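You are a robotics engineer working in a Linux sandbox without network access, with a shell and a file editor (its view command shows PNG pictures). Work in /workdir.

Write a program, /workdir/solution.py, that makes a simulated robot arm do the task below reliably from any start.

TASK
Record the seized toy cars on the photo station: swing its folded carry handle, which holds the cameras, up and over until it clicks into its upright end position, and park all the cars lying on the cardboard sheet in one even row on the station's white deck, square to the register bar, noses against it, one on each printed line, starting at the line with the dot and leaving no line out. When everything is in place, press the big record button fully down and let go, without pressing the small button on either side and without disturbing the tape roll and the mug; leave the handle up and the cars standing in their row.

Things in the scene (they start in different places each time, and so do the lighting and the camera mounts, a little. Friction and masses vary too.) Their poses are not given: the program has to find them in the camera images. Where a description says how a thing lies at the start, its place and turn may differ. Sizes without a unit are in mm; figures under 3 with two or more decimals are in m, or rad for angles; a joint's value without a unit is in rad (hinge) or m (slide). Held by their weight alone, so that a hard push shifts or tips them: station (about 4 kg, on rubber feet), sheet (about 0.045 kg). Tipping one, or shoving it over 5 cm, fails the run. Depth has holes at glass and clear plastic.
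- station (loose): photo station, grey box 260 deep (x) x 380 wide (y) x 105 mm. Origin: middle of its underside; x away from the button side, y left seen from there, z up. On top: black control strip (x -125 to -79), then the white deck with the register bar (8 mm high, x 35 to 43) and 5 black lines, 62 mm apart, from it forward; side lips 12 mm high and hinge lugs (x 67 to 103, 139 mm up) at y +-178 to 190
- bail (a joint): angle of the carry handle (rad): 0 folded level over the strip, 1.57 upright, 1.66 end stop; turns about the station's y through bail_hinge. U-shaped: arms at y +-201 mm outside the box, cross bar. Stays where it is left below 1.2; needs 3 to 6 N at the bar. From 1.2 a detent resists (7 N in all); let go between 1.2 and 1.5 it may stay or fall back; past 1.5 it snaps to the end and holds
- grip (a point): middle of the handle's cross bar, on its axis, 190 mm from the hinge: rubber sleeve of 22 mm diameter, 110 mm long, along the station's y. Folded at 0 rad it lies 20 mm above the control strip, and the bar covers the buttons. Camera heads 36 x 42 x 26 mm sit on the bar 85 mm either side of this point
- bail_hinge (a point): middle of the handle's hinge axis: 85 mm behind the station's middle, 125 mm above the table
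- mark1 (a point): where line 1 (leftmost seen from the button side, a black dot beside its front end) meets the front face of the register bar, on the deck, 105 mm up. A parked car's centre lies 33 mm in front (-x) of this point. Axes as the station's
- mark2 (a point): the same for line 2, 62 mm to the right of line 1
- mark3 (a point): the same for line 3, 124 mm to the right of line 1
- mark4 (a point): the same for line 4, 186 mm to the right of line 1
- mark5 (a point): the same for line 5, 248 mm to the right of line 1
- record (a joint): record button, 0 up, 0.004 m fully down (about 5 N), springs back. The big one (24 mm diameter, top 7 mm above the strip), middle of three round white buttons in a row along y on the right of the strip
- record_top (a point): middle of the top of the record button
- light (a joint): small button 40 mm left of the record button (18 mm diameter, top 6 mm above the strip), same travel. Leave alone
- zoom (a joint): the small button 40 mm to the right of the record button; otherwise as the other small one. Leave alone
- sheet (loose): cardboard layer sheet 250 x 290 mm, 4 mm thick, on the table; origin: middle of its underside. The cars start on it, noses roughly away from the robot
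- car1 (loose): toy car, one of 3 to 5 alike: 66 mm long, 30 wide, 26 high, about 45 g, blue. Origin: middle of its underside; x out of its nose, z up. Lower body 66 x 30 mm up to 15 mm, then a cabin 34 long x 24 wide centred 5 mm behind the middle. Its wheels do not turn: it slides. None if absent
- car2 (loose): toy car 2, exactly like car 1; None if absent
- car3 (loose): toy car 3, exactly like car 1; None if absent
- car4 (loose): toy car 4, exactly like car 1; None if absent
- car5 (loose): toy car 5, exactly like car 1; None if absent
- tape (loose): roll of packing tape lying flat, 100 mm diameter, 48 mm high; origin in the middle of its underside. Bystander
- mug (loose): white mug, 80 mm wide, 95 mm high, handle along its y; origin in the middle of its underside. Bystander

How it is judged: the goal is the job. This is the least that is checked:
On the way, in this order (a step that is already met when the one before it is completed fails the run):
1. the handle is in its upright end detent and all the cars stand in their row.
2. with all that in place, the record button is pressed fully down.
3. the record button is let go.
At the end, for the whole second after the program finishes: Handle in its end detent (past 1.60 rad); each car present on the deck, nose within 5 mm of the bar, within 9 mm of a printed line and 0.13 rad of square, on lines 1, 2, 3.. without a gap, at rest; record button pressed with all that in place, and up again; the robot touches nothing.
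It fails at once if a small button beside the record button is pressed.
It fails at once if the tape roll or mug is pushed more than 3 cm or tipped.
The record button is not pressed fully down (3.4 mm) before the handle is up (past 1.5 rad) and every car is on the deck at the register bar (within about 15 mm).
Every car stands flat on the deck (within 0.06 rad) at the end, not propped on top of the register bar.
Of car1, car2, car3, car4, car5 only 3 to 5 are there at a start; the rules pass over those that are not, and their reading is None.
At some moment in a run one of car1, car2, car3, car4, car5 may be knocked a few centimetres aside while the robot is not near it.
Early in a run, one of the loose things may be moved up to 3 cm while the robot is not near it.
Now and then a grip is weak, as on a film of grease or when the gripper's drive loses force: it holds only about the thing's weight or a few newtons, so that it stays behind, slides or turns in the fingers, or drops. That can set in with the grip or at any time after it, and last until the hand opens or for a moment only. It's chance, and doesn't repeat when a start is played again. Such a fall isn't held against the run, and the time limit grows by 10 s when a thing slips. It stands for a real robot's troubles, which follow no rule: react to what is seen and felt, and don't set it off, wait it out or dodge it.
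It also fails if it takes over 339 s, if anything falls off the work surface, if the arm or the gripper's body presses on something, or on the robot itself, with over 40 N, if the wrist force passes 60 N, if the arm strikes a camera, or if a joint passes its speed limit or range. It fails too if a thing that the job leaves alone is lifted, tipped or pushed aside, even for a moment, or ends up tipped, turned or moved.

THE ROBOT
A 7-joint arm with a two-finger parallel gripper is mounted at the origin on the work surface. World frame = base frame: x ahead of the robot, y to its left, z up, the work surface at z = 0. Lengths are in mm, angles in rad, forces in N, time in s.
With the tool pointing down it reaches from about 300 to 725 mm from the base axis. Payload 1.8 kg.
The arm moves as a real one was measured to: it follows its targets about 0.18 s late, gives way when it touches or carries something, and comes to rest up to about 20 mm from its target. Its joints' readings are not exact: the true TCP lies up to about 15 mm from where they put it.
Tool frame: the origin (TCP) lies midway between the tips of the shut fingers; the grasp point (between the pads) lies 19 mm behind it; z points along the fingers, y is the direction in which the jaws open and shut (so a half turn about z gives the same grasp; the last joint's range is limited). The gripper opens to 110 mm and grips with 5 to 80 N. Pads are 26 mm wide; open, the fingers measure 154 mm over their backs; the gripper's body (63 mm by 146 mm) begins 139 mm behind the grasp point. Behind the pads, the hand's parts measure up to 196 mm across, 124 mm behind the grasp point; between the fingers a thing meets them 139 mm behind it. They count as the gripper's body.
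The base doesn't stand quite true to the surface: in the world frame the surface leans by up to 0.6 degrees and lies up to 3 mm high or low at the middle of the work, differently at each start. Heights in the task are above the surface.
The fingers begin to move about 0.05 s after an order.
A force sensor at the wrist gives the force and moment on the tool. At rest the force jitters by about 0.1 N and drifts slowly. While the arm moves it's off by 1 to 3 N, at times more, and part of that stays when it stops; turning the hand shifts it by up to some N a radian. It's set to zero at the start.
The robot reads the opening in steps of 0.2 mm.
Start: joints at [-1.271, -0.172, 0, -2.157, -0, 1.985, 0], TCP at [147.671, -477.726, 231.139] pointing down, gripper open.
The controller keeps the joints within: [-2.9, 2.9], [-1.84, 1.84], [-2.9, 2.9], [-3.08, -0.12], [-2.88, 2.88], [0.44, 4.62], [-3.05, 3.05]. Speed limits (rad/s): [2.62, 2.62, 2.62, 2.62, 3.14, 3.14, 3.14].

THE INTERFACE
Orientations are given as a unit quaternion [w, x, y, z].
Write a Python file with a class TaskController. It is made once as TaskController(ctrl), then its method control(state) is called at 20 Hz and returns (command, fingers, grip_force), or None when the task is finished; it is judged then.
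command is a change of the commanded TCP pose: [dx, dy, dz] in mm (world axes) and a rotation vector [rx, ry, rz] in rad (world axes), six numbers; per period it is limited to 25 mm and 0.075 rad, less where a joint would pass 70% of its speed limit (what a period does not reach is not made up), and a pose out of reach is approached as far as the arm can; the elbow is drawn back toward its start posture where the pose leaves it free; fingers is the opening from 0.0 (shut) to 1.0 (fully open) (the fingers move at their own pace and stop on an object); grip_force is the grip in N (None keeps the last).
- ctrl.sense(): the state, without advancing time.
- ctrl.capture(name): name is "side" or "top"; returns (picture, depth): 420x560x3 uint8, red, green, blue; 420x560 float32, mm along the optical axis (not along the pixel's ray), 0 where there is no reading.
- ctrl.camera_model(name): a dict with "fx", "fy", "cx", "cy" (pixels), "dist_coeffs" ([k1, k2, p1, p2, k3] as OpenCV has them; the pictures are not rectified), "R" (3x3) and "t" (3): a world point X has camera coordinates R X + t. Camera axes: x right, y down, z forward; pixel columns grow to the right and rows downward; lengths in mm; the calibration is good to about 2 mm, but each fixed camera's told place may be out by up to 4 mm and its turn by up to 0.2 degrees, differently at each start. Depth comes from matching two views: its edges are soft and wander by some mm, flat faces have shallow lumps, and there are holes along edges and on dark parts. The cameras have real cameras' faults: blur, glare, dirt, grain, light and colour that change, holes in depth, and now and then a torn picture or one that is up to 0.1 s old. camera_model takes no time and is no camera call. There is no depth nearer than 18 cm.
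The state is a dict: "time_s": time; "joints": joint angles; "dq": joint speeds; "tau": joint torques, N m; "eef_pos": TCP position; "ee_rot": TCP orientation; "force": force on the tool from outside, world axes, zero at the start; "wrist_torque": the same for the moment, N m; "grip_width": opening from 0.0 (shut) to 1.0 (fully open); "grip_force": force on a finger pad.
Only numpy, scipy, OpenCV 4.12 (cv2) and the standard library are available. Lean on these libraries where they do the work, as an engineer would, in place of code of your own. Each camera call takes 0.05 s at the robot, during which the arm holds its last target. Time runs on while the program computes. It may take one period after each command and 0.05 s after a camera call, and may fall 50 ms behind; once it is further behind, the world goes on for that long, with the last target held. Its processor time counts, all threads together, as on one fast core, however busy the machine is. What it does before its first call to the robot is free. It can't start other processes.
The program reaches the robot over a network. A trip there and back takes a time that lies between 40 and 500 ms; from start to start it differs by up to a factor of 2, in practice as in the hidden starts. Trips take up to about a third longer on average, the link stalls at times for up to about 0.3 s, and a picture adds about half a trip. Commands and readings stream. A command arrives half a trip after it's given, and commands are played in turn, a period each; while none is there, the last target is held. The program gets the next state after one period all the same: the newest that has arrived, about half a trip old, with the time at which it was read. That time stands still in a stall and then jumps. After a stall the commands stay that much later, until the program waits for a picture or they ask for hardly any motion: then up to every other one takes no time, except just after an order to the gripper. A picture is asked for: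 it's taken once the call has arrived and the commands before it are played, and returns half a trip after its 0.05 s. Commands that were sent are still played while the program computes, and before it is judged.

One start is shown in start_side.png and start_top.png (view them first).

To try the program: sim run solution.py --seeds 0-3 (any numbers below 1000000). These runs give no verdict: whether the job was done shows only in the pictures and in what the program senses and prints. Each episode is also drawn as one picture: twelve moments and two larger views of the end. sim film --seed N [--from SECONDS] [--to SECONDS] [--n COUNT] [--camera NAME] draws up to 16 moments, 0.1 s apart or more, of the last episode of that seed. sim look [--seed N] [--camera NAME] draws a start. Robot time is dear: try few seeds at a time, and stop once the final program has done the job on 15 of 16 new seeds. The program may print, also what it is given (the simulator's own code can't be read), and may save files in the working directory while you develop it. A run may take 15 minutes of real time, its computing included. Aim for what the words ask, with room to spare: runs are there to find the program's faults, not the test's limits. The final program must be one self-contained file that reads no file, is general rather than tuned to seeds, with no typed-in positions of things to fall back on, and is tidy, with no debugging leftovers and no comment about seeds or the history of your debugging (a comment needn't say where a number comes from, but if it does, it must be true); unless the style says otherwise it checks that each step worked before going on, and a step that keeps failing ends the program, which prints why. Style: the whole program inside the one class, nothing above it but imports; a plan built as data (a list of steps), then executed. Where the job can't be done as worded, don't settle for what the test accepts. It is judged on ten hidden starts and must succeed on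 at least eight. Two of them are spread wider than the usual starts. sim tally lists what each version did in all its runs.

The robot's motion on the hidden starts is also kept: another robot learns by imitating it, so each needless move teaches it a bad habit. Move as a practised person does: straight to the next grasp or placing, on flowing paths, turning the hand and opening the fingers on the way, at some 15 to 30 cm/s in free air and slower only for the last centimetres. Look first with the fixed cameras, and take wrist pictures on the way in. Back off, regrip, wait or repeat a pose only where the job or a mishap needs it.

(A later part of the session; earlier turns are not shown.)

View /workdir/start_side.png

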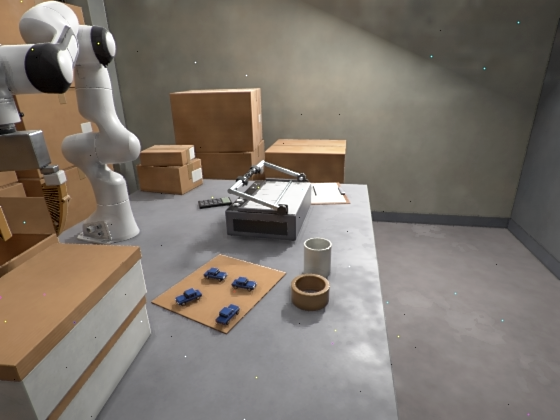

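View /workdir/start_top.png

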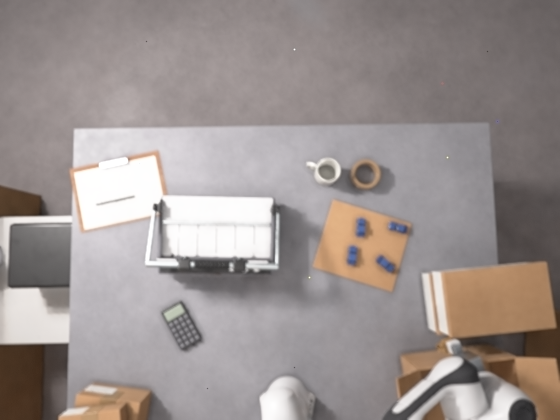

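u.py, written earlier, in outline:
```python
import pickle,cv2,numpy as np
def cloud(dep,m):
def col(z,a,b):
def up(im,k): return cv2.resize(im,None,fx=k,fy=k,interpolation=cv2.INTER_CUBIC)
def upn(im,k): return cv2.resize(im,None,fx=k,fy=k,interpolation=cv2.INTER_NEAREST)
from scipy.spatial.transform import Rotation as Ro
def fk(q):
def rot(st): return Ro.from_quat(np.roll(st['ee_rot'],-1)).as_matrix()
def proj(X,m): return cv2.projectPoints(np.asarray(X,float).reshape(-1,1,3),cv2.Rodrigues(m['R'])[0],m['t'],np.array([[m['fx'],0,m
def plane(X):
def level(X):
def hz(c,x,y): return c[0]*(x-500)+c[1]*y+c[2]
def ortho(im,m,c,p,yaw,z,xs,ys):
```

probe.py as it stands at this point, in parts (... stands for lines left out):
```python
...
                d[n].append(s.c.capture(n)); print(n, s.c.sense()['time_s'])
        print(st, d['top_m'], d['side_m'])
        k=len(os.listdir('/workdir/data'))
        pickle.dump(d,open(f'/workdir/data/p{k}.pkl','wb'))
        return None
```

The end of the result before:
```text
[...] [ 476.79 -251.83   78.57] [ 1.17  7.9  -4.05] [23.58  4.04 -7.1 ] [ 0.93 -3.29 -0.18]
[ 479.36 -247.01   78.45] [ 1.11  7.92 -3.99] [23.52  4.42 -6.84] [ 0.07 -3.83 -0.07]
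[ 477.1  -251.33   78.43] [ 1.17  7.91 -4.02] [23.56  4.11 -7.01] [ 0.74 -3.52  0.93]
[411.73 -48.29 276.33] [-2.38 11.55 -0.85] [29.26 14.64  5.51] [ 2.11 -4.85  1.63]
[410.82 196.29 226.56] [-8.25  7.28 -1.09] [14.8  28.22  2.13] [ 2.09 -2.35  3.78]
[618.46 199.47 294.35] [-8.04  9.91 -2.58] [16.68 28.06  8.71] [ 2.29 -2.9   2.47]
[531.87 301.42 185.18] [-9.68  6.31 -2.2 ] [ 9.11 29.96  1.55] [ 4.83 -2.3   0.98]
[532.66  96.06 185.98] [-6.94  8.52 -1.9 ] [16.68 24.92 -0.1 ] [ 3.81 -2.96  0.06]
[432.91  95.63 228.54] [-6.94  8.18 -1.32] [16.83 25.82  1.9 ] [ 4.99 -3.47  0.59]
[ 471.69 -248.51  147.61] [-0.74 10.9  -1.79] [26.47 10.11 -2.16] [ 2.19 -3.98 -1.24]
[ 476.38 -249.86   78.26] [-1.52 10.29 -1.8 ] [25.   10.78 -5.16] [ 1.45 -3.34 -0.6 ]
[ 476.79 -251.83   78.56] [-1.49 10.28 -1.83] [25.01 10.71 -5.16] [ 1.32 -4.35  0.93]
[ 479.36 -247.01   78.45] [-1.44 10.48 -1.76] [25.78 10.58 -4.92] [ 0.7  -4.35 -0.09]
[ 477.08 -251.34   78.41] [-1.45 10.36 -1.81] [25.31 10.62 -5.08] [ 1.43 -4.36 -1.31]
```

```bash
cd /workdir; cat > solution.py <<'E'
import itertools
from collections import deque
from functools import partial
from types import SimpleNamespace

import cv2
import numpy as np
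from scipy.ndimage import gaussian_filter1d
from scipy.optimize import least_squares
from scipy.spatial.transform import Rotation


class TaskController:
    """Raises the photo station's handle, parks the toy cars in a row and presses record.

    Lengths are in mm. Positions are in the scene frame: the top camera's idea of the world,
    levelled so that the table is z = 0. A hand pose is [x, y, z, yaw, pitch, roll], all angles
    zero when it points down with its jaws along y; a flat pose is [x, y, yaw]. Methods that move
    the arm are generators of robot commands.
    """

    # Arm: modified DH rows (a, d, twist in quarter turns), and each joint's friction dead band.
    LINKS = ((0, 333, 0), (0, 0, -1), (0, 316, 1), (82.5, 0, 1), (-82.5, 384, -1), (0, 0, 1), (88, 0, 1))
    TOOL_LENGTH = 348.3
    DEAD_BAND = np.array([0.0004, 0.0066, 0.0008, 0.0053, 0.0105, 0.0075, 0.0165])
    WRIST_RANGE = 2.85
    PERIOD = 0.05
    FULL_OPENING = 110.0
    GRIP_FORCE = 25.0
    FAST, NEAR, CREEP = 270.0, 75.0, 16.0
    TURN_RATE = 1.25

    # Station, in its own frame.
    DECK = 105.0
    BOX_HALF = np.array([130.0, 190.0])
    STRIP_EDGE = -79.0
    LINES = 124.0 - 62.0 * np.arange(5)
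    PARKED_X = 2.0
    HINGE_X, HINGE_Z = 85.0, 125.0
    HANDLE_RADIUS, HANDLE_ARM_Y, HANDLE_STOP = 190.0, 201.0, 1.66
    LANE_X, LANE_Z = -25.0, 152.0

    SHEET = 4.0
    CAR_HALF = np.array([33.0, 15.0])
    TIP_HEIGHT = 4.5

    # ------------------------------------------------------------------ plan

    def __init__(self, ctrl):
        self.ctrl = ctrl
        self.program = self.run()
        self.cameras = {}
        self.station = None
        self.handle = None
        self.button = None
        self.cars = []
        self.car_count = 0
        self.clutter = []
        self.row_checked = self.recorded = self.finished = False
        self.hand_seen_at = []
        self.errors = np.zeros(10)
        self.error_information = np.diag(1 / np.r_[0.006, 0.005, 0.006, 0.006, 0.025, 0.015, 0.01, 4, 4, 4] ** 2)
        self.placing_bias = np.zeros(2)
        self.placings_seen = 0

    def control(self, state):
        self.state = state
        return next(self.program, None)

    def make_plan(self):
        """The job as a list of (name, test that it is done, action, tries allowed)."""
        parking = [(f"park a car on line {line + 1}", partial(self.parked_on, line), partial(self.fill_line, line), 8)
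                   for line in range(self.car_count)]
        return [("raise the handle", self.handle_is_up, self.raise_handle, 5),
                *parking,
                ("check the row", lambda: self.row_checked, self.check_row, 8),
                ("press record", lambda: self.recorded, self.press_record, 4),
                ("withdraw", lambda: self.finished, self.withdraw, 4)]

    def run(self):
        """Always works on the first step that is not done, so that what gets undone is done again."""
        if not self.survey():
            print("Giving up: the station, its handle and 3 to 5 cars were not found in the pictures.")
            return
        self.start_servo()
        plan = self.make_plan()
        troubles = {name: [] for name, *_ in plan}
        while True:
            step = next((step for step in plan if not step[1]()), None)
            if step is None:
                print(f"Done: handle up, {self.car_count} cars parked, record pressed.")
                return
            name, _, action, tries = step
            if len(troubles[name]) >= tries:
                print(f"Giving up: could not {name}: {troubles[name][-1]}.")
                return
            trouble = yield from action()
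            troubles[name].append(trouble or "it did not stay done")
            if trouble:
                print(f"{self.state['time_s']:.1f} s, {name}: {trouble}.")

    # ------------------------------------------------------------------ handle

    def handle_is_up(self):
        return self.handle > 1.56

    def handle_grasp(self, angle, back=0.0):
        """Hand pose around the cross bar; far from the base the hand leans to stay within reach."""
        bar = self.from_station([self.HINGE_X - self.HANDLE_RADIUS * np.cos(angle), 0,
                                 self.HINGE_Z + self.HANDLE_RADIUS * np.sin(angle)])
        lean = np.clip((np.hypot(*bar[:2]) - 570) / 450, 0, 0.5)
        angles = [self.station[2] - np.pi / 2, 0, lean]
        depth = min(21.0, bar[2] - self.DECK - 6)
        return np.r_[bar + self.attitude(angles)[:, 2] * (depth - back), angles]

    def raise_handle(self):
        above = self.handle_grasp(self.handle, back=65)
        yield from self.move([*self.swing_to(above), (above, self.FAST)], opening=64)
        yield from self.settle(3.0)
        self.sight_hand(track_handle=True)
        blocked = yield from self.move([(self.handle_grasp(self.handle, back=42), self.NEAR),
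                                        (self.handle_grasp(self.handle), self.NEAR)], until=self.force_over(12))
        yield from self.settle(3.0)
        yield from self.close_fingers()
        held = not blocked and 14 < self.width() < 30
        if held:
            arc = np.linspace(self.handle, self.HANDLE_STOP - 0.02, 16)[1:]
            strained = self.force_over(30)
            stopped = yield from self.move([(self.handle_grasp(a), 160 if a < 1.3 else 110) for a in arc],
                                           until=lambda: strained() or self.width() < 12, free=False)
            yield from self.hold(self.lag, free=False)
            held = not stopped and self.width() > 12
        self.give_way()
        yield from self.open_fingers(60)
        self.look(side=True)
        self.departure = [(self.backed_off(48), 150)]
        if not self.handle_is_up():
            return "the handle did not click into its end position" if held else "the grip on the bar was lost"

    # ------------------------------------------------------------------ cars

    def slot(self, line):
        """Flat pose of a car parked on the line."""
        return np.r_[self.from_station([self.PARKED_X, self.LINES[line], 0])[:2], self.station[2]]

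    def slot_error(self, car, line):
        x, y, _ = self.to_station([*car.pose[:2], 0])
        return np.array([x - self.PARKED_X, y - self.LINES[line], self.wrap(car.pose[2] - self.station[2])])

    def parked_on(self, line):
        """The car that stands properly on the line, or None."""
        for car in self.cars:
            if car.base == self.DECK and np.all(np.abs(self.slot_error(car, line)) < (4.0, 6.5, 0.1)):
                return car

    def unparked(self):
        parked = [self.parked_on(line) for line in range(self.car_count)]
        return [car for car in self.cars if not any(car is other for other in parked)]

    def in_the_way(self, line, held=None):
        """Cars that take up the room a car and the fingers need on the line."""
        def intrudes(car):
            points = self.to_station(self.car_points(car))
            return np.any((np.abs(points[:, 1] - self.LINES[line]) < 31) & (np.abs(points[:, 0] + 3) < 41))
        return [car for car in self.cars if car is not held and car.base == self.DECK and intrudes(car)]

    def fill_line(self, line):
        """Brings a car to the line. One that cannot go there directly is first set out on the sheet."""
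        if len(self.cars) != self.car_count and not (yield from self.search_cars()):
            return f"only {len(self.cars)} of {self.car_count} cars can be seen"
        if self.parked_on(line):
            return None
        candidates = self.in_the_way(line) or self.unparked()
        moves = [move for car in candidates for move in self.moves_for(car, line)]
        if not moves:
            return "no car can be reached"
        move = min(moves, key=lambda move: move.cost)
        trouble = yield from self.pick(move, line)
        if trouble:
            return trouble
        if move.parks:
            return (yield from self.park(move, line))
        return (yield from self.set_out(move))

    def grasp_pose(self, flat, base, grasp):
        """Hand pose for a grasp (turn from the car's heading, pitch, shift along the car)."""
        turn, pitch, shift = grasp
        angles = [flat[2] + turn, pitch, 0]
        height = base + self.TIP_HEIGHT + 6 + 13 * abs(np.sin(pitch))
        pads = np.r_[flat[:2] + shift * np.array([np.cos(flat[2]), np.sin(flat[2])]), height]
        return np.r_[pads + 6 * self.attitude(angles)[:, 2], angles]

    def wrist_turns(self, pose):
        """The copies of the pose, whole turns apart, that the last joint can take."""
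        bearing = np.arctan2(pose[1], pose[0])
        yaws = bearing + self.wrap(pose[3] - bearing) + 2 * np.pi * np.array([-1, 0, 1])
        return [np.r_[pose[:3], yaw, pose[4:]] for yaw in yaws if abs(yaw - bearing) < self.WRIST_RANGE]

    def moves_for(self, car, line):
        """Ways to take the car, each with its cost; the awkward ones only if the plain ones are tight."""
        obstacles = self.obstacles(without=car)
        free_line = not self.in_the_way(line, held=car)
        plain = [((turn, 0, 0), 54) for turn in (0, np.pi)]
        tight = [((turn, pitch, shift), opening) for turn in (0, np.pi) for pitch in (0, -0.3, 0.3)
                 for shift in (0, -12, 12) for opening in (54, 46, 40)]
        lengthwise = [((turn, pitch, 0), opening) for turn in (-np.pi / 2, np.pi / 2) for pitch in (0, -0.3, 0.3)
                      for opening in (88, 78)]
        moves = []
        for options in (plain, tight + lengthwise):
            for grasp, opening in options:
                goals = self.wrist_turns(self.grasp_pose(self.slot(line), self.DECK, grasp))
                parks = bool(free_line and opening < 66 and goals and self.clearance(goals[0], 42, obstacles) > 4)
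                for pose in self.wrist_turns(self.grasp_pose(car.pose, car.base, grasp)):
                    room = self.clearance(pose, opening, obstacles)
                    goal = goals[0] if parks else None
                    turning = abs(pose[3] - self.goal[3]) + (abs(pose[3] - goal[3]) + abs(self.wrap(goal[3])) if parks else 0)
                    cost = (turning + np.linalg.norm(pose[:2] - self.station[:2]) / 200 + 8 * max(0, 7 - room)
                            + 10 * abs(grasp[1]) + abs(grasp[2]) / 6 + abs(opening - (54 if opening < 66 else 88)) / 2
                            + 25 * (not parks) + 10 * car.misses - 15 * (car.base == self.DECK))
                    moves.append(SimpleNamespace(car=car, grasp=grasp, opening=opening, pose=pose, goal=goal,
                                                 parks=parks, room=room, cost=cost))
            if any(move.parks and move.room > 7 for move in moves):
                break
        return moves

    def pick(self, move, line):
        """Closes the fingers on the car where it stands, and looks at the deck meanwhile."""
        car, pose = move.car, move.pose
        above = self.backed_off(45, pose)
        route = self.route_to(above, opening=move.opening)
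        if min(np.linalg.norm(place - above[:3]) for place in self.hand_seen_at) > 220:
            yield from self.move(route, opening=move.opening)
            yield from self.settle(3.0)
            self.sight_hand()
            route = [(self.backed_off(34, pose), self.NEAR)]
        bumped = yield from self.move([*route, (pose, self.NEAR)], opening=move.opening, until=self.force_over(9))
        bumped = bumped or (yield from self.settle(2.0, until=self.force_over(7)))
        if bumped:
            trouble = "the fingers met something on the way down"
        else:
            yield from self.close_fingers(meanwhile=partial(self.look, held=car))
            size = 2 * self.CAR_HALF[int(move.opening < 66)]
            if abs(self.width() - size) > 7.5:
                trouble = f"the fingers closed to {self.width():.0f} mm, not on the car"
            elif move.parks and self.in_the_way(line, held=car):
                trouble = "another car has come onto the line"
            else:
                self.cars = [other for other in self.cars if other is not car]
                self.row_checked = self.recorded = self.finished = False
                self.departure = [(self.backed_off(40, pose), 150)]
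                return None
        car.misses += 1
        self.give_way()
        yield from self.open_fingers(move.opening)
        self.departure = [(self.backed_off(45), 150)]
        yield from self.search_cars()
        return trouble

    def carry(self, above, down):
        """Takes the held car to just over its place. False if it was lost on the way."""
        width = self.width()
        bumped = self.force_over(10)

        def lost():
            return self.width() < width - 10

        yield from self.move([*self.route_to(above), (down, self.NEAR)], until=lambda: lost() or bumped())
        yield from self.settle(2.5, until=lambda: lost() or bumped())
        return not lost()

    def park(self, move, line):
        """Lowers the car onto its line just short of the bar, then slides it up to the bar."""
        ahead, left = self.attitude([self.station[2], 0, 0])[:, 0], -self.attitude([self.station[2], 0, 0])[:, 1]
        goal = self.grasp_pose(self.slot(line), self.DECK, move.grasp)
        goal[3] = move.goal[3] + self.wrap(goal[3] - move.goal[3])
        goal[:3] -= (self.placing_bias[0] + 8) * ahead + self.placing_bias[1] * left
        if not (yield from self.carry(goal + [*(-8 * ahead[:2]), 34, 0, 0, 0], goal + [0, 0, 3, 0, 0, 0])):
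            return (yield from self.after_drop())
        landed = yield from self.feel([0, 0, -1], 16, 2.0)
        at_bar = landed and (yield from self.feel(ahead, 28, 4.5))
        kept = self.width() > 18
        yield from self.open_fingers(46, meanwhile=self.look)
        self.departure = [(self.backed_off(34) - [*(6 * ahead[:2]), 0, 0, 0, 0], 130)]
        if not (kept and at_bar):
            yield from self.search_cars()
            return "the car was not felt to meet the deck and the bar"
        self.cars.append(self.new_car(self.slot(line), self.DECK, move.car.nose, placed_on=line))

    def set_out(self, move):
        """Puts the car on a free part of the sheet, turned so that it is easy to take."""
        taken = self.obstacles()[:, :2]
        spots = [self.sheet_middle + step for step in itertools.product((0, -35, 35, -70, 70), repeat=2)]
        spot = max(spots, key=lambda spot: min(np.linalg.norm(taken - spot, axis=1).min(), 95)
                   - 0.05 * np.linalg.norm(spot - self.sheet_middle))
        goals = [(goal, heading) for heading in (0, -np.pi / 2, np.pi / 2)
                 for goal in self.wrist_turns(self.grasp_pose(np.r_[spot, heading], self.SHEET, move.grasp))]
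        goal, heading = min(goals, key=lambda pair: abs(pair[0][3] - move.pose[3]) + abs(pair[1]))
        if not (yield from self.carry(self.backed_off(45, goal), goal + [0, 0, 4, 0, 0, 0])):
            return (yield from self.after_drop())
        yield from self.feel([0, 0, -1], 16, 2.0)
        yield from self.open_fingers(move.opening, meanwhile=self.look)
        self.departure = [(self.backed_off(35), 130)]
        self.cars.append(self.new_car(np.r_[spot, heading], self.SHEET, move.car.nose))
        return "the car had to be set out on the sheet for another grip"

    def after_drop(self):
        self.give_way()
        self.departure = [(self.goal + [0, 0, 30, 0, 0, 0], 150)]
        yield from self.search_cars()
        return "the car slipped out of the fingers"

    def search_cars(self):
        """Draws the arm back until the top camera sees every car."""
        for bearing in (np.arctan2(self.goal[1], self.goal[0]), -0.8, 0.5):
            vantage = np.array([335 * np.cos(bearing), 335 * np.sin(bearing), 290, bearing, 0, 0])
            yield from self.move(self.route_to(vantage), opening=54)
            yield from self.hold(self.lag)
            for _ in range(2):
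                self.look(remember=False)
                if len(self.cars) == self.car_count:
                    return True
        return False

    # ------------------------------------------------------------------ record button

    def over_strip(self, x, y, z):
        yaw = self.station[2] + np.pi * np.round((self.goal[3] - self.station[2]) / np.pi)
        pose = np.r_[self.from_station([x, y, z]), yaw, 0, 0]
        if abs(yaw - np.arctan2(pose[1], pose[0])) > self.WRIST_RANGE:
            pose[3] -= np.sign(yaw) * np.pi / 2
        return pose

    def row_is_complete(self):
        """Looks at the whole deck; a fault must show in two pictures."""
        for _ in range(2):
            self.look(remember=False)
            if self.handle_is_up() and all(self.parked_on(line) for line in range(self.car_count)):
                return True
        return False

    def check_row(self):
        """On the way to the button the hand stops in front of it, where it hides none of the cars."""
        button_y = -95.0 if self.button is None else self.button[1]
        yield from self.move(self.route_to(self.over_strip(-150, button_y, 165)), opening=6)
        yield from self.hold(self.lag)
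        self.row_checked = self.row_is_complete() and self.button is not None
        if not self.row_checked and (len(self.cars) != self.car_count or self.button is None):
            yield from self.search_cars()
            self.row_checked = not self.unparked() and len(self.cars) == self.car_count and self.button is not None
        if not self.row_checked:
            return "the row is not in order" if self.button is not None else "the buttons cannot be seen"

    def press_record(self):
        x, y = self.button - self.placing_bias
        top = self.DECK + 7
        yield from self.move([*self.take_departure(), (self.over_strip(x, y, top + 26), 170),
                              (self.over_strip(x, y, top + 5), self.NEAR)], opening=6)
        yield from self.settle(2.5)
        pressed = yield from self.feel([0, 0, -1], 26, 9.0, dwell=4)
        self.departure = [(self.over_strip(x, y, top + 22), 120)]
        self.recorded = pressed
        if not self.recorded:
            self.row_checked = False
            return "the button was not felt to go down"

    def withdraw(self):
        yield from self.move([*self.take_departure(), (self.over_strip(-165, self.button[1], 185), 180)])
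        yield from self.hold(self.lag)
        self.finished = self.row_is_complete()
        if not self.finished:
            self.row_checked = self.recorded = False
            return "the row was disturbed"

    # ------------------------------------------------------------------ paths

    def backed_off(self, distance, pose=None):
        pose = self.goal if pose is None else pose
        return np.r_[pose[:3] - distance * self.attitude(pose[3:])[:, 2], pose[3:]]

    def take_departure(self):
        """The waypoints that lead clear of what the hand last worked on; they open the next move."""
        waypoints, self.departure = self.departure, []
        return waypoints

    def through(self, start, points, end, speed):
        """Waypoints through the points to the end pose, the hand turning evenly on the way."""
        chain = np.array([start[:3], *points, end[:3]])
        run = np.cumsum(np.linalg.norm(np.diff(chain, axis=0), axis=1) + 1e-6)
        return [(np.r_[point, start[3:] + (end[3:] - start[3:]) * share], speed)
                for point, share in zip(chain[1:], run / run[-1])]

    def swing_to(self, end):
        """Waypoints that swing around the base, high over everything, toward the end pose."""
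        waypoints = self.take_departure()
        start = waypoints[-1][0] if waypoints else self.goal
        bearings = [np.arctan2(pose[1], pose[0]) for pose in (start, end)]
        radii = [np.hypot(*pose[:2]) for pose in (start, end)]
        points = []
        for share in (0.1, 0.3, 0.5, 0.7, 0.88):
            bearing, radius = np.interp(share, (0, 1), bearings), np.interp(share, (0, 1), radii)
            height = np.interp(share, (0, 0.1, 0.5, 1), (start[2], *[max(start[2], end[2]) + 40] * 2, end[2] + 25))
            points.append([radius * np.cos(bearing), radius * np.sin(bearing), height])
        return waypoints + self.through(start, points, end, self.FAST)[:-1]

    def route_to(self, end, opening=None):
        """Waypoints to the end pose that enter and leave the deck sideways, in front of the raised handle."""
        waypoints = self.take_departure()
        start = waypoints[-1][0] if waypoints else self.goal
        a, b = self.to_station(start[:3]), self.to_station(end[:3])

        def on_deck(point):
            return np.all(np.abs(point[:2]) < self.BOX_HALF)

        def lane(deck, other):
            """Points from a place over the deck out toward another place."""
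            if deck[2] > self.HINGE_Z + self.HANDLE_RADIUS - 40 and deck[0] > self.LANE_X:
                deck = np.array([self.LANE_X + 10, deck[1] + np.clip(other[1] - deck[1], -130, 130), deck[2]])
                points, height = [deck], 250
            else:
                step = np.clip((other[1] - deck[1]) / 3, -35, 35)
                points, height = [[min(deck[0], self.LANE_X), deck[1] + step, self.LANE_Z]], self.LANE_Z
            if abs(other[1]) > self.BOX_HALF[1] and other[0] > -self.BOX_HALF[0] - 40:
                reach = min(215 + 0.7 * np.clip(other[0] - self.LANE_X, 0, 100), abs(other[1]))
                points.append([self.LANE_X, np.sign(other[1]) * reach, height])
            return points

        def rise(low, other):
            """A point that lifts the path from a place beside the station to the lane's height."""
            if low[2] > self.LANE_Z - 20:
                return []
            return [[*(low[:2] + 0.3 * (np.array(other[:2]) - low[:2])), self.LANE_Z - 18]]

        if on_deck(a) and on_deck(b):
            points = lane(a, b) + lane(b, a)
        elif on_deck(a):
            points = lane(a, b)
            points += rise(b, points[-1])
        elif on_deck(b):
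            points = lane(b, a)[::-1]
            points = rise(a, points[0]) + points
        else:
            points = rise(a, b) + rise(b, a)
        return waypoints + self.through(start, [self.from_station(point) for point in points], end, self.FAST)

    def obstacles(self, without=None):
        """Points on the station, the raised handle, the cars and whatever else stands on the table."""
        along_x, along_y = np.arange(-130, 131, 8.0), np.arange(-200, 201, 8.0)
        radii = np.arange(0, 200, 8.0)
        lean = np.array([-np.cos(self.handle), 0, np.sin(self.handle)])
        hinge = np.array([self.HINGE_X - 10, 0, self.HINGE_Z])
        points = [[x, y, self.DECK + 12] for x in along_x for y in (-190, -178, 178, 190)]
        points += [[x, y, z] for x, z in ((-130, self.DECK), (130, self.DECK), (36, self.DECK + 8)) for y in along_y]
        points += [hinge + radius * lean + [0, y, 0] for radius in radii for y in (-208, -194, 194, 208)]
        points += [hinge + self.HANDLE_RADIUS * lean + [x, y, 0] for x in (-8, 25) for y in along_y]
        cars = [self.car_points(car) for car in self.cars if car is not without]
        return np.vstack([self.from_station(points), *cars, *self.clutter])

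    def car_points(self, car):
        outline = [[x, y, 15] for x in np.linspace(-33, 33, 9) for y in (-15, 0, 15)]
        outline += [[x, y, 26] for x in np.linspace(-22, 12, 5) for y in (-12, 12)]
        return Rotation.from_euler("z", car.pose[2]).apply(outline) + [*car.pose[:2], car.base]

    def clearance(self, pose, opening, obstacles):
        """Distance from the hand and wrist to the nearest obstacle."""
        points = (obstacles - pose[:3]) @ self.attitude(pose[3:])
        points = points[np.hypot(points[:, 0], points[:, 1]) < 130]
        if not len(points):
            return 50.0
        wrist = self.box_distance(points, (15, 15, -330), (58, 58, 88))
        return min(self.hand_distance(points, opening).min() - 2, wrist.min())

    # ------------------------------------------------------------------ motion

    def start_servo(self):
        self.joints = np.array(self.state["joints"])
        self.sent = self.kinematics(self.joints)[:2]
        self.slack = np.zeros(7)
        self.trim = np.zeros(6)
        self.opening = self.FULL_OPENING
        self.departure = []
        self.forces = deque([self.state["force"]], maxlen=4)
        self.last_reading = -1.0
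        self.goal = np.zeros(6)
        self.restart_from(self.joints)

    def restart_from(self, joints):
        """Makes the pose that these joint readings stand for the goal."""
        self.goal = self.pose_of(joints)
        self.trail = deque([self.goal] * (self.lag + 6), maxlen=self.lag + 6)

    def give_way(self):
        """Stops pushing: the goal becomes the place where the hand is."""
        self.goal = self.pose_of(self.state["joints"])

    def tick(self, goal, free=True):
        """One period's command toward the goal, making up for joint friction and, in free air, for sag."""
        self.goal = np.array(goal, float)
        self.trail.append(self.goal)
        if self.state["time_s"] > self.last_reading:
            self.last_reading = self.state["time_s"]
            self.forces.append(self.state["force"])
            if free:
                self.learn_trim()
        before = self.joints
        for elbow_pull in (0.05, 0.0):
            position, rotation, jacobian = self.true_hand(self.joints, self.errors)
            inverse = np.linalg.pinv(jacobian)
            gap = np.r_[self.goal[:3] - position, self.turn_between(rotation, self.attitude(self.goal[3:]))]
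            elbow = (np.eye(7) - inverse @ jacobian)[:, 2] * elbow_pull * self.joints[2]
            self.joints = self.joints + np.clip(inverse @ gap - elbow, -0.15, 0.15)
            self.joints[3] = min(self.joints[3], -0.6)
        self.slack = np.clip(self.slack + (self.joints - before) / 0.002, -1, 1)
        position, rotation, _ = self.kinematics(self.joints + self.DEAD_BAND * self.slack)
        shift = position + self.trim[:3] - self.sent[0]
        turn = self.turn_between(self.sent[1], Rotation.from_rotvec(self.trim[3:]).as_matrix() @ rotation)
        shift *= min(1, 24 / (np.linalg.norm(shift) + 1e-9))
        turn *= min(1, 0.074 / (np.linalg.norm(turn) + 1e-9))
        self.sent = self.sent[0] + shift, Rotation.from_rotvec(turn).as_matrix() @ self.sent[1]
        return np.r_[shift, turn], self.opening / self.FULL_OPENING, self.GRIP_FORCE

    def learn_trim(self):
        """Integrates the hand's distance from the stretch of path that it should be on by now."""
        scale = np.array([1, 1, 1, 200, 200, 200])
        due = np.array(self.trail)[:8]
        if np.linalg.norm((due[-1] - due[2]) * scale) > 110 * 5 * self.PERIOD:
            return
        pose = self.pose_of(self.state["joints"])
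        fine = np.array([np.interp(np.linspace(0, 7, 43), np.arange(8), column) for column in due.T]).T
        nearest = fine[np.linalg.norm((fine - pose) * scale, axis=1).argmin()]
        error = np.r_[nearest[:3] - pose[:3], self.turn_between(self.attitude(pose[3:]), self.attitude(nearest[3:]))]
        self.trim += 0.1 * np.clip(error, -8 / scale, 8 / scale)

    def move(self, waypoints, opening=None, until=None, free=True):
        """Flows through (pose, speed) waypoints. True if the until test stopped it."""
        poses = np.array([self.goal, *[pose for pose, _ in waypoints]])
        steps = np.diff(poses, axis=0)
        durations = np.maximum(np.linalg.norm(steps[:, :3], axis=1) / [speed for _, speed in waypoints],
                               np.linalg.norm(steps[:, 3:], axis=1) / self.TURN_RATE)
        times = np.r_[0, np.cumsum(durations + 1e-6)]
        clock = np.arange(-0.2, times[-1] + 0.25, self.PERIOD)
        path = np.array([np.interp(clock, times, column) for column in poses.T]).T
        path = gaussian_filter1d(path, 2.2, axis=0, mode="nearest", radius=4)
        for moment, pose in zip(clock, path):
            if opening is not None and moment > min(times[1] + 0.3, times[-1] / 2):
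                self.opening = opening
            yield self.tick(pose, free)
            if until and until():
                self.give_way()
                return True
        self.goal = poses[-1]
        return False

    def hold(self, periods, free=True):
        for _ in range(periods):
            yield self.tick(self.goal, free)

    def settle(self, tolerance, until=None):
        """Lets the hand arrive. True if the until test stopped it."""
        for _ in range(self.lag + 14):
            if np.linalg.norm(self.pose_of(self.state["joints"])[:3] - self.goal[:3]) < tolerance:
                break
            yield self.tick(self.goal)
            if until and until():
                self.give_way()
                return True
        return False

    def force_over(self, limit):
        """A test for the wrist force having changed by more than the limit from now."""
        rest = np.mean(self.forces, axis=0)
        return lambda: np.linalg.norm(self.state["force"] - rest) > limit

    def feel(self, direction, distance, force, dwell=0):
        """Creeps along the direction until it is resisted with the force. False if nothing is met."""
        direction = np.array(direction, float)
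        rest = np.mean(self.forces, axis=0)
        step = np.r_[direction, 0, 0, 0] * self.CREEP * self.PERIOD
        for _ in range(int(distance / self.CREEP / self.PERIOD) + self.lag):
            yield self.tick(self.goal + step, free=False)
            if (rest - self.state["force"]) @ direction > force:
                yield from self.hold(dwell, free=False)
                ahead = (self.goal - self.pose_of(self.state["joints"]))[:3] @ direction
                self.goal = self.goal - np.r_[direction, 0, 0, 0] * max(ahead - 1, 0)
                return True
        return False

    def width(self):
        return self.state["grip_width"] * self.FULL_OPENING

    def close_fingers(self, meanwhile=None):
        self.opening = 0.0
        yield from self.hold(2, free=False)
        if meanwhile:
            meanwhile()
        last = np.inf
        for _ in range(30):
            yield self.tick(self.goal, free=False)
            if self.width() < 2 or (abs(self.width() - last) < 0.3 and self.state["grip_force"] > 0.5 * self.GRIP_FORCE):
                return
            last = self.width()

    def open_fingers(self, opening, meanwhile=None):
        self.opening = opening
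        yield from self.hold(3, free=False)
        if meanwhile:
            meanwhile()
        for _ in range(20):
            if self.width() > opening - 6:
                return
            yield self.tick(self.goal, free=False)

    # ------------------------------------------------------------------ geometry

    @staticmethod
    def wrap(angle):
        return (angle + np.pi) % (2 * np.pi) - np.pi

    @staticmethod
    def attitude(angles):
        return Rotation.from_euler("ZYX", [angles[0], angles[1], angles[2] + np.pi]).as_matrix()

    @staticmethod
    def turn_between(first, second):
        return Rotation.from_matrix(second @ first.T).as_rotvec()

    @staticmethod
    def frame(flat):
        """Rotation and origin of a flat pose."""
        cos, sin = np.cos(flat[2]), np.sin(flat[2])
        return np.array([[cos, -sin, 0], [sin, cos, 0], [0, 0, 1]]), np.array([flat[0], flat[1], 0])

    def from_station(self, points, station=None):
        rotation, origin = self.frame(self.station if station is None else station)
        return np.asarray(points, float) @ rotation.T + origin

    def to_station(self, points, station=None):
        rotation, origin = self.frame(self.station if station is None else station)
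        return (np.asarray(points, float) - origin) @ rotation

    def kinematics(self, joints):
        """TCP position, rotation and Jacobian in the base frame."""
        frame, frames = np.eye(4), []
        for (a, d, twist), angle in zip(self.LINKS, joints):
            c, s, ct, st = np.cos(angle), np.sin(angle), 1 - abs(twist), twist
            frame = frame @ [[c, -s, 0, a], [s * ct, c * ct, -st, -d * st], [s * st, c * st, ct, d * ct], [0, 0, 0, 1]]
            frames.append(frame)
        axes, origins = np.array(frames)[:, :3, 2], np.array(frames)[:, :3, 3]
        tcp = origins[-1] + self.TOOL_LENGTH * axes[-1]
        return tcp, frame[:3, :3], np.vstack([np.cross(axes, tcp - origins).T, axes.T])

    def true_hand(self, joints, errors):
        """As kinematics, but in the scene frame; errors are 7 joint offsets and a shift."""
        position, rotation, jacobian = self.kinematics(joints + errors[:7])
        tilt, offset = self.levelling
        return tilt @ position + offset + errors[7:], tilt @ rotation, jacobian

    def pose_of(self, joints):
        position, rotation, _ = self.true_hand(joints, self.errors)
        yaw, pitch, roll = Rotation.from_matrix(rotation).as_euler("ZYX")
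        return np.r_[position, self.goal[3] + self.wrap(yaw - self.goal[3]), pitch, self.wrap(roll - np.pi)]

    @staticmethod
    def solid_distance(beyond):
        """Signed distance to a convex solid from the distances beyond each of its faces."""
        return np.linalg.norm(np.maximum(beyond, 0), axis=1) + np.minimum(beyond.max(axis=1), 0)

    def box_distance(self, points, middle, half):
        return self.solid_distance(np.abs(points - middle) - half)

    def hand_distance(self, points, opening):
        """Signed distance from points in the tool frame to the hand as the depth camera shows it."""
        x, y, back = np.abs(points[:, 0]), np.abs(points[:, 1]) - opening / 2, -points[:, 2]
        thickness = np.interp(back, (0, 25, 50, 75, 115), (3.2, 15.1, 25.4, 35.2, 39.8))
        fingers = self.solid_distance(np.c_[x - 11.2, -y, 0.93 * (y - thickness), -back, back - 123])
        mounts = self.box_distance(np.c_[x, y, back], (0, 26.9, 137), (14, 15, 22))
        body = self.box_distance(points, (0, 0, -193.8), (24.5, 73, 35.8))
        return np.minimum.reduce([fingers, mounts, body])

    # ------------------------------------------------------------------ cameras

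    def shoot(self, name):
        """A view: the undistorted picture and the scene point behind each pixel (NaN in holes)."""
        picture, depth = self.ctrl.capture(name)
        self.state = self.ctrl.sense()
        if name not in self.cameras:
            self.cameras[name] = self.level_camera(self.ctrl.camera_model(name), depth)
        camera = self.cameras[name]
        smooth = cv2.medianBlur(picture, 3)
        specks = cv2.absdiff(picture, smooth).max(axis=2, keepdims=True) > 60
        picture = cv2.remap(np.where(specks, smooth, picture), *camera.maps, cv2.INTER_LINEAR)
        return SimpleNamespace(camera=camera, picture=picture.astype(np.float32), points=self.cloud(camera, depth))

    @staticmethod
    def cloud(camera, depth):
        depth = cv2.remap(depth, *camera.maps, cv2.INTER_NEAREST)
        return camera.rays * np.where(depth > 0, depth, np.float32(np.nan))[..., None] + camera.place.astype(np.float32)

    def level_camera(self, model, depth):
        """The camera's pose, corrected so that the table it sees is the plane z = 0."""
        lens = np.array([[model["fx"], 0, model["cx"]], [0, model["fy"], model["cy"]], [0, 0, 1]])
        rows, columns = np.indices(depth.shape)
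        to_world = np.asarray(model["R"]).T
        camera = SimpleNamespace(
            maps=cv2.initUndistortRectifyMap(lens, np.asarray(model["dist_coeffs"]), None, lens, depth.shape[::-1], cv2.CV_32FC1),
            rays=np.dstack([columns, rows, np.ones_like(rows)]) @ (to_world @ np.linalg.inv(lens)).T,
            place=-to_world @ model["t"])
        points = self.cloud(camera, depth)[::3, ::3].reshape(-1, 3)
        points = points[(np.abs(points - (530, 0, 0)) < (330, 520, 30)).all(axis=1)]
        design, inliers = np.c_[points[:, :2] - (500, 0), np.ones(len(points))], slice(None)
        for limit in (12, 7, 5, 4, 4, 4):
            plane = np.linalg.lstsq(design[inliers], points[inliers, 2], rcond=None)[0]
            inliers = np.abs(points[:, 2] - design @ plane) < limit
        tilt = Rotation.from_rotvec([-plane[1], plane[0], 0]).as_matrix()
        camera.levelling = tilt, (500, 0, 0) - tilt @ (500, 0, plane[2])
        camera.rays = (camera.rays @ tilt.T).astype(np.float32)
        camera.place = tilt @ camera.place + camera.levelling[1]
        camera.projection = lens @ (tilt @ to_world).T
        return camera

    def plan_view(self, view, image, flat, height, xs, ys):
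        """Resamples an image of the view on a level grid (rows xs, columns ys) in a flat pose's frame."""
        rotation, origin = self.frame(flat)
        corner = rotation @ (xs[0], ys[0], height) + origin - view.camera.place
        grid = np.c_[rotation[:, 1] * (ys[1] - ys[0]), rotation[:, 0] * (xs[1] - xs[0]), corner]
        return cv2.warpPerspective(image, view.camera.projection @ grid, (len(ys), len(xs)),
                                   flags=cv2.INTER_LINEAR | cv2.WARP_INVERSE_MAP)

    def survey(self):
        """The first look, with both cameras. False if the scene is not as it should be."""
        for _ in range(4):
            top = self.top_view()
            asked = self.state["time_s"]
            side = self.shoot("side")
            self.lag = int(np.clip(np.ceil(((self.state["time_s"] - asked - 0.05) / 1.5 + 0.17) / self.PERIOD), 5, 14))
            self.levelling = top.camera.levelling
            self.station = self.find_station(top, np.array([550.0, 100.0, 0.0]), 450, 0.6)
            self.station = self.align_deck(top, self.station, edge=False)
            disagreement = self.station - self.fit_station(side, self.station)
            self.handle = self.find_handle([top])
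            self.cars = self.find_cars(top)
            self.car_count = len(self.cars)
            if 3 <= self.car_count <= 5 and self.handle is not None and np.linalg.norm(disagreement[:2]) < 20:
                side.camera.place[:2] += disagreement[:2]
                self.sheet_middle = np.mean([car.pose[:2] for car in self.cars], axis=0)
                self.clutter = [self.find_clutter(top)]
                return True
        return False

    def top_view(self):
        """A top view with each pixel's height, its blueness and whether the arm or the handle hides it."""
        view = self.shoot("top")
        heights = np.nan_to_num(view.points[..., 2], nan=-1000)
        holes = heights == -1000
        view.height = np.where(holes, cv2.medianBlur(cv2.dilate(heights, np.ones((3, 3))), 3), heights)
        view.hidden = cv2.dilate((cv2.medianBlur(view.height, 3) > 165).astype(np.uint8), np.ones((5, 5))) > 0
        red, green, blue = cv2.split(cv2.GaussianBlur(view.picture, (0, 0), 0.7))
        view.grey = view.picture.mean(axis=2)
        view.blue = (blue - red) / (red + green + blue + 20)
        view.blue -= np.median(view.blue[::4, ::4][np.abs(view.height[::4, ::4]) < 3])
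        return view

    def look(self, side=False, held=None, remember=True):
        """Brings what is known of the station, the handle, the buttons and the cars up to date."""
        top = self.top_view()
        views = [top, self.shoot("side")] if side else [top]
        deck = self.plan_view(top, top.hidden.astype(np.float32), self.station, self.DECK,
                              np.arange(-125, 30, 5.0), np.arange(-180, 181, 5.0))
        if deck.mean() < 0.3 and self.handle_is_up():
            station = self.align_deck(top, self.find_station(top, self.station, 260, 0.12), edge=True)
            moved = np.abs(station - self.station).max() > 2.5 or self.button is None
            self.station = station if moved else (station + self.station) / 2
            self.find_button(top)
        handle = self.find_handle(views[::-1][:1])
        self.handle = self.handle if handle is None else handle
        self.track_cars(top, held, remember)
        self.clutter[1:] = [self.find_clutter(top)]
        self.trail.extend([self.goal] * len(self.trail))

    def sight_hand(self, track_handle=False):
        """Fits the hand in the side camera's depth, and so learns the errors of the joint readings."""
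        view = self.shoot("side")
        joints, opening = np.array(self.state["joints"]), self.width()
        if track_handle:
            station = self.fit_station(view, self.station)
            if np.linalg.norm(station[:2] - self.station[:2]) > 5:
                self.station = station
        position, rotation, _ = self.true_hand(joints, self.errors)
        cloud = view.points.reshape(-1, 3)
        cloud = cloud[np.abs(cloud[:, 0] - position[0]) < 200]
        local = (cloud - position) @ rotation
        on_hand = (self.hand_distance(local, opening) < 22) & (local[:, 2] < 8) & (local[:, 2] > -240)
        cloud = cloud[on_hand & ((local[:, 2] > -218) | (np.abs(local[:, 1]) > 42))]
        if len(cloud) < 200:
            return
        cloud = cloud[::len(cloud) // 900 + 1]
        root, weight = np.linalg.cholesky(self.error_information).T, np.sqrt(100 / len(cloud)) / 2.5

        def residuals(errors):
            position, rotation, _ = self.true_hand(joints, errors)
            distance = self.hand_distance((cloud - position) @ rotation, opening)
            robust = np.sign(distance) * 2.5 * np.sqrt(np.log1p((distance / 2.5) ** 2))
            return np.r_[weight * robust, root @ (errors - self.errors)]

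        fit = least_squares(residuals, self.errors, x_scale=np.r_[[0.005] * 7, [3] * 3], ftol=1e-3, max_nfev=12)
        self.errors, self.error_information = fit.x, fit.jac.T @ fit.jac
        self.hand_seen_at.append(position)
        self.restart_from(self.joints)

    # ------------------------------------------------------------------ finding things

    def find_station(self, view, guess, reach, turn):
        """The pose near the guess at which the station's outline covers the most that is deck high."""
        score = ((view.height > 60) & (view.height < 140)).astype(np.float32) - (view.height <= 60)
        best = guess
        for step, yaws, span in ((5.0, np.arange(-turn, turn + 0.01, 0.04), reach), (2.0, np.arange(-0.03, 0.031, 0.01), 210)):
            axis, results = np.arange(-span, span + 1, step), []
            for yaw in best[2] + yaws:
                flat = np.r_[best[:2], yaw]
                size = (2 * self.BOX_HALF[::-1] / step).astype(int) + 1
                cover = cv2.boxFilter(self.plan_view(view, score, flat, self.DECK, axis, axis), -1, tuple(size),
                                      borderType=cv2.BORDER_CONSTANT)
                _, value, _, (column, row) = cv2.minMaxLoc(cover)
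                results.append((value, *self.from_station([axis[row], axis[column], 0], flat)[:2], yaw))
            best = np.array(max(results)[1:])
        return best

    def align_deck(self, view, station, edge):
        """Refines the station's pose on the printed lines and, if edge, on the black strip's border."""
        clear = np.where(view.hidden | (cv2.dilate(view.blue, np.ones((5, 5))) > 0.07), np.float32(np.nan), view.grey)
        xs, ys, shifts = np.arange(-100, 29, 1.0), np.arange(-160, 161, 1.0), np.arange(-10, 11)
        results = []
        for yaw in station[2] + np.arange(-0.03, 0.031, 0.005):
            flat = np.r_[station[:2], yaw]
            patch = self.plan_view(view, clear, flat, self.DECK, xs, ys)
            deck = patch[xs > self.STRIP_EDGE + 12]
            dips = np.minimum(np.roll(deck, 7, axis=1), np.roll(deck, -7, axis=1)) - deck
            dips = gaussian_filter1d(np.nan_to_num(dips).clip(-5, 40).mean(axis=0), 1.2)
            lines = dips[(self.LINES - ys[0]).astype(int) + shifts[:, None]].mean(axis=1)
            steps = np.nan_to_num(np.roll(patch, -3, axis=0) - np.roll(patch, 3, axis=0)).mean(axis=1)
            border = steps[int(self.STRIP_EDGE - xs[0]) + shifts]
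            shift = [self.peak(shifts, border) if edge else 0, self.peak(shifts, lines), 0]
            results.append((lines.max() + edge * border.max(), *self.from_station(shift, flat)[:2], yaw))
        return np.array(max(results)[1:])

    @staticmethod
    def peak(places, values):
        """Where the values are highest, between samples."""
        weights = np.maximum(values - (0.7 * values.max() + 0.3 * values.min()), 0) + 1e-9
        return weights @ places / weights.sum()

    def fit_station(self, view, guess):
        """The station's pose from its walls in the side camera's depth."""
        cloud = view.points.reshape(-1, 3)
        cloud = cloud[(cloud[:, 2] > 20) & (cloud[:, 2] < self.DECK - 15)]
        station = guess
        for margin, softness in ((45, 8.0), (10, 2.5)):
            walls = cloud[(np.abs(self.to_station(cloud, station)[:, :2]) < self.BOX_HALF + margin).all(axis=1)]
            if len(walls) < 100:
                return guess
            walls = walls[::len(walls) // 800 + 1]
            station = least_squares(lambda flat: self.box_distance(self.to_station(walls, flat)[:, :2], 0, self.BOX_HALF),
                                    station, x_scale=(1, 1, 0.005), loss="cauchy", f_scale=softness, ftol=1e-4).x
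        return station

    def find_handle(self, views):
        """The handle's angle from the points on its cross bar's bare ends and on its arms, or None."""
        angles = []
        for view in views:
            keep = (view.points[..., 2] > self.DECK + 14) & (view.points[..., 2] < 345)
            rays = view.camera.rays[keep]
            x, y, z = self.to_station(view.points[keep] + 6 * rays / np.linalg.norm(rays, axis=1, keepdims=True)).T
            radius = np.hypot(x - self.HINGE_X, z - self.HINGE_Z)
            bar = (np.abs(radius - self.HANDLE_RADIUS) < 14) & (np.abs(np.abs(y) - 160) < 45)
            arms = (np.abs(np.abs(y) - self.HANDLE_ARM_Y) < 12) & (radius > 120) & (radius < self.HANDLE_RADIUS)
            angles.extend(np.arctan2(z - self.HINGE_Z, self.HINGE_X - x)[bar | arms])
        angles = np.array(angles)
        grid = np.arange(0, self.HANDLE_STOP + 0.03, 0.02)
        near = np.abs(angles - grid[:, None]) < 0.06
        if near.sum(axis=1).max() < 40:
            return None
        return float(np.clip(np.median(angles[near[near.sum(axis=1).argmax()]]), 0, self.HANDLE_STOP))

    def find_button(self, view):
        """Finds the three white buttons on the right of the strip; the middle one is record."""
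        xs, ys = np.arange(-126, -77, 1.0), np.arange(-180, 1, 1.0)
        patch = self.plan_view(view, view.grey, self.station, self.DECK + 7, xs, ys)
        hidden = self.plan_view(view, view.hidden.astype(np.float32), self.station, self.DECK + 7, xs, ys)
        pattern = np.zeros((33, 113), np.float32)
        for column, radius in ((16, 9), (56, 12), (96, 9)):
            cv2.circle(pattern, (column, 16), radius, 1, -1)
        match = cv2.matchTemplate(patch, cv2.GaussianBlur(pattern, (0, 0), 3), cv2.TM_CCOEFF_NORMED)
        _, likeness, _, (column, row) = cv2.minMaxLoc(match)
        if likeness > 0.75 and not hidden[row:row + 33, column:column + 113].any():
            self.button = np.array([xs[row + 16], ys[column + 56]])

    def find_clutter(self, view):
        """Points on whatever stands on the table besides the station, the cars and the arm."""
        arm = cv2.dilate((view.height > 260).astype(np.uint8), np.ones((13, 13))) > 0
        points = view.points[(view.points[..., 2] > 38) & ~arm]
        beside = (np.abs(self.to_station(points)[:, :2]) > self.BOX_HALF + (20, 35)).any(axis=1)
        return points[beside & (np.linalg.norm(points[:, :2] - self.sheet_middle, axis=1) < 380)]

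    @staticmethod
    def new_car(pose, base, nose, placed_on=None):
        """A car: its flat pose, the height it stands on, and the evidence that the heading is its nose's."""
        return SimpleNamespace(pose=pose, base=base, nose=nose, placed_on=placed_on, misses=0)

    def find_cars(self, view):
        """The cars that are wholly in sight."""
        blue = (view.blue > 0.075) & (view.height > -25) & ~view.hidden
        count, labels, stats, _ = cv2.connectedComponentsWithStats(blue.astype(np.uint8))
        cut_off = set(labels[cv2.dilate(view.hidden.astype(np.uint8), np.ones((3, 3))) > 0])
        cars = []
        for label in range(1, count):
            if label in cut_off or not 45 < stats[label, cv2.CC_STAT_AREA] < 1200:
                continue
            blob = labels == label
            height = np.median(view.height[blob])
            base = self.DECK if height > 75 else self.SHEET
            core = blob & (view.blue > 0.55 * np.percentile(view.blue[blob], 85))
            rays = view.camera.rays[core]
            spots = view.camera.place[:2] + rays[:, :2] * (base + 17 - view.camera.place[2]) / rays[:, 2:]
            if not 4 < height - base < 45 or np.hypot(*spots.mean(axis=0)) > 900:
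                continue
            for pose in self.split_cars(spots):
                nose = self.nose_evidence(view, pose, base)
                cars.append(self.new_car(pose + (0, 0, np.pi * (nose < 0)), base, abs(nose)))
        return cars

    def split_cars(self, spots):
        """Flat poses of the one or more touching cars that cover the spots."""
        def pose_of(group):
            axis = np.linalg.eigh(np.cov(group.T))[1][:, 1]
            return np.r_[group.mean(axis=0), np.arctan2(axis[1], axis[0])]

        def outside(poses):
            flat = np.c_[spots, np.zeros(len(spots))]
            return np.array([self.box_distance(self.to_station(flat, pose)[:, :2], 0, self.CAR_HALF) for pose in poses])

        best = [pose_of(spots)]
        for count in (2, 3):
            if np.mean(outside(best).min(axis=0) > 3) < 0.06:
                break
            trials = []
            for angle in np.arange(0, np.pi, np.pi / 6):
                rank = np.argsort(np.argsort(spots @ (np.cos(angle), np.sin(angle))))
                owner = rank * count // len(spots)
                for _ in range(6):
                    if np.bincount(owner, minlength=count).min() < 10:
                        break
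                    poses = [pose_of(spots[owner == index]) for index in range(count)]
                    owner = outside(poses).argmin(axis=0)
                trials.append(poses)
            best = min(trials, key=lambda poses: np.maximum(outside(poses).min(axis=0) + 2, 0).sum())
        return best

    def nose_evidence(self, view, pose, base):
        """Positive if the dark windscreen lies ahead of the car's middle and the bright roof behind it."""
        xs = np.arange(-24, 25, 1.0)
        profile = self.plan_view(view, view.picture[..., 2].copy(), pose, base + 22, xs, np.arange(-7, 8, 1.0)).mean(axis=1)
        weights = np.interp(np.abs(xs), (0, 4, 11, 16, 21, 24), (0, 0, -1, 0, 0.8, 0.5)) * np.sign(xs)
        return float(profile @ weights / profile.mean())

    def track_cars(self, view, held, remember):
        """Merges the cars in sight with the known ones; with remember, hidden ones are taken to have stayed."""
        seen, known = self.find_cars(view), list(self.cars)
        for car in seen:
            old = min(known, key=lambda old: np.linalg.norm(old.pose[:2] - car.pose[:2]), default=None)
            if old is None or np.linalg.norm(old.pose[:2] - car.pose[:2]) > 45:
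                continue
            known = [other for other in known if other is not old]
            car.misses = old.misses
            agreement = np.cos(car.pose[2] - old.pose[2])
            if abs(agreement) > 0.95 and np.linalg.norm(old.pose[:2] - car.pose[:2]) < 12:
                nose = car.nose + 0.7 * old.nose * np.sign(agreement)
                car.pose[2] += np.pi * (nose < 0)
                car.nose = abs(nose)
                if old.placed_on is not None:
                    self.placings_seen += 1
                    self.placing_bias[1] += self.slot_error(car, old.placed_on)[1] / min(self.placings_seen + 0.2, 2)
        if held is not None and not any(old is held for old in known):
            seen = [car for car in seen if np.linalg.norm(car.pose[:2] - held.pose[:2]) > 20] + [held]
        axis = np.arange(-44, 45, 4.0)
        hidden = view.hidden.astype(np.float32)
        self.cars = seen + [old for old in known if old is held or remember and
                            self.plan_view(view, hidden, old.pose, old.base + 17, axis, axis[4:-4]).any()]
E
cat > off.py <<'E'
from u import *
import importlib,solution,time,glob
class Fake:
    def __init__(s,d): s.d=d;s.i={'top':0,'side':0};s.t=0
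    def capture(s,n): s.t+=.25;s.i[n]+=1;return s.d[n][(s.i[n]-1)%len(s.d[n])]
    def camera_model(s,n): return s.d[n+'_m']
    def sense(s): return dict(s.d['st'],time_s=s.t)
if __name__=='__main__':
  for k in range(8):
    d=pickle.load(open(f'data/p{k}.pkl','rb'));c=solution.TaskController(Fake(d));c.state=d['st']
    t=time.process_time();ok=c.survey();t=time.process_time()-t
    side=c.shoot('side');print(k,ok,round(t,2),c.station*[1,1,100],c.fit_station(side,c.station)*[1,1,100],c.handle,c.find_handle([side]),c.lag)
    for i in range(3):
        t=time.process_time();top=c.top_view();s=c.find_station(top,c.station,260,.12);s2=c.align_deck(top,s,True);cars=c.find_cars(top)
        print('   ',(s-c.station)*[1,1,100],(s2-c.station)*[1,1,100],[(int(np.degrees(c.wrap(x.pose[2]))),round(x.nose,2)) for x in cars],round(time.process_time()-t,3))
    c.cameras={};s=c.shoot('side');print('    shift',(c.station-c.fit_station(s,c.station))*[1,1,100])
E
OMP_NUM_THREADS=1 python3 off.py
```

```text
0 True 0.63 [554.58 246.56 -12.  ] [554.89 246.26 -11.45] 0.15337420858791814 0.16501841347467416 7
    [-2.11 -0.75  0.  ] [ 4.53 -0.6   0.  ] [(-53, 1.52), (137, 2.27), (165, 1.83), (-7, 1.62), (6, 1.72)] 0.062
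    [-0.38 -2.98  1.  ] [ 5.26 -0.64  0.  ] [(-53, 1.54), (137, 2.26), (165, 1.85), (-7, 1.64), (6, 1.74)] 0.091
    [-0.24 -1.99  0.  ] [ 5.35 -0.67  0.  ] [(-53, 1.56), (137, 2.26), (165, 1.83), (-7, 1.63), (6, 1.74)] 0.064
    shift [ 6.28  3.01 -1.28]
1 True 0.46 [526.67 283.08 -10.  ] [527.4  283.89 -10.15] 0.1882163717243624 0.1950041216059938 7
    [-0.3  -2.99  0.  ] [ 7.96 -1.02 -0.5 ] [(-168, 1.5), (154, 1.92), (-46, 2.34)] 0.054
    [-0.3  -2.99  0.  ] [ 7.62 -0.78  0.  ] [(-167, 1.48), (154, 2.06), (-46, 2.33)] 0.057
    [-0.3  -2.99  0.  ] [ 7.98 -0.93 -0.5 ] [(-168, 1.34), (154, 1.95), (-46, 2.27)] 0.069
    shift [-0.16 -2.9   0.22]
2 True 0.61 [547.17 219.22 -10.  ] [546.68 219.29 -10.46] 0.0910002929617175 0.09836443713138172 7
    [-0.18 -1.99  1.  ] [ 7.33 -0.97 -0.5 ] [(28, 1.75), (143, 2.17), (78, 2.0), (93, 1.86)] 0.079
    [0. 0. 1.] [ 7.32 -0.98 -0.5 ] [(28, 1.79), (143, 2.14), (78, 2.0), (92, 1.86)] 0.065
    [-0.3  -2.99  0.  ] [ 7.38 -0.99 -0.5 ] [(28, 1.74), (142, 2.14), (79, 1.97), (92, 1.93)] 0.101
    shift [3.8  3.67 0.08]
3 True 0.48 [558.52 264.34   1.5 ] [559.05 264.31   1.37] 0.07421716378669119 0.09550192701915142 7
    [ 0.05 -2.    1.  ] [4.45 0.3  0.5 ] [(-129, 1.38), (79, 2.33), (-42, 1.58), (-66, 1.59)] 0.072
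    [-2.   -0.05  1.  ] [3.9  0.27 0.5 ] [(-129, 1.41), (79, 2.34), (-42, 1.58), (-66, 1.56)] 0.07
    [0. 0. 1.] [4.08 0.29 0.5 ] [(-130, 1.41), (79, 2.26), (-42, 1.56), (-66, 1.58)] 0.07
    shift [ 1.83 -6.31  0.47]
4 True 0.43 [512.05 264.34  12.  ] [509.6  263.74  11.02] 0.01108869278191365 0.03235731558124186 7
    [ 0.16 -0.99 -1.  ] [ 8.38  0.57 -1.5 ] [(-47, 1.67), (-156, 1.55), (75, 1.83), (80, 2.03)] 0.072
    [ 0.38 -2.98 -1.  ] [ 8.39  0.58 -1.5 ] [(-47, 1.68), (-156, 1.58), (75, 1.85), (81, 2.05)] 0.065
    [ 0.6  -4.96 -1.  ] [ 8.4   0.58 -1.5 ] [(-46, 1.67), (-156, 1.58), (75, 1.83), (81, 2.03)] 0.062
    shift [-9.36 10.29  1.09]
5 True 0.45 [612.42 108.73  -6.  ] [613.15 108.98  -4.41] 0.3137626566266355 0.33001958110915214 7
    [0. 0. 1.] [ 9.67 -0.81 -0.5 ] [(177, 1.36), (-61, 1.13), (-45, 1.62), (-161, 1.56), (-174, 1.34)] 0.072
    [0. 0. 0.] [10.01  0.19  3.  ] [(178, 1.36), (-61, 1.14), (-45, 1.62), (-161, 1.56), (-174, 1.33)] 0.07
    [0. 0. 0.] [9.71 0.21 3.  ] [(178, 1.36), (-61, 1.13), (-46, 1.66), (-161, 1.53), (-174, 1.35)] 0.07
    shift [ 4.31 -0.21 -0.94]
6 True 0.15 [580.81 209.17  -7.  ] [580.57 209.57  -5.87] 0.05568389583844342 0.06764471342111066 7
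    [0. 0. 1.] [ 6.92 -0.39  0.5 ] [(44, 1.76), (102, 2.27), (46, 1.81)] 0.065
    [-0.14 -2.    0.  ] [ 6.92 -0.39  0.5 ] [(44, 1.77), (102, 2.28), (47, 1.82)] 0.068
    [0. 0. 0.] [ 6.85 -0.37  0.5 ] [(44, 1.77), (102, 2.25), (46, 1.81)] 0.054
    shift [ 3.62 -2.59 -1.15]
7 True 0.16 [543.24 182.09  -3.  ] [542.36 182.31  -2.65] 0.14822741745974838 0.17231209418560184 7
    [0. 0. 1.] [ 7.05 -0.06  0.  ] [(150, 2.18), (-10, 1.48), (-53, 1.37), (139, 2.3)] 0.058
    [0. 0. 1.] [ 7.11 -0.07  0.  ] [(151, 2.5), (-7, 1.26), (-53, 1.19), (138, 2.33)] 0.06
    [0. 0. 1.] [ 7.03 -0.27 -0.5 ] [(150, 2.37), (-7, 1.65), (-54, 1.33), (141, 2.1)] 0.063
    shift [-6.09 -2.4  -0.01]
```

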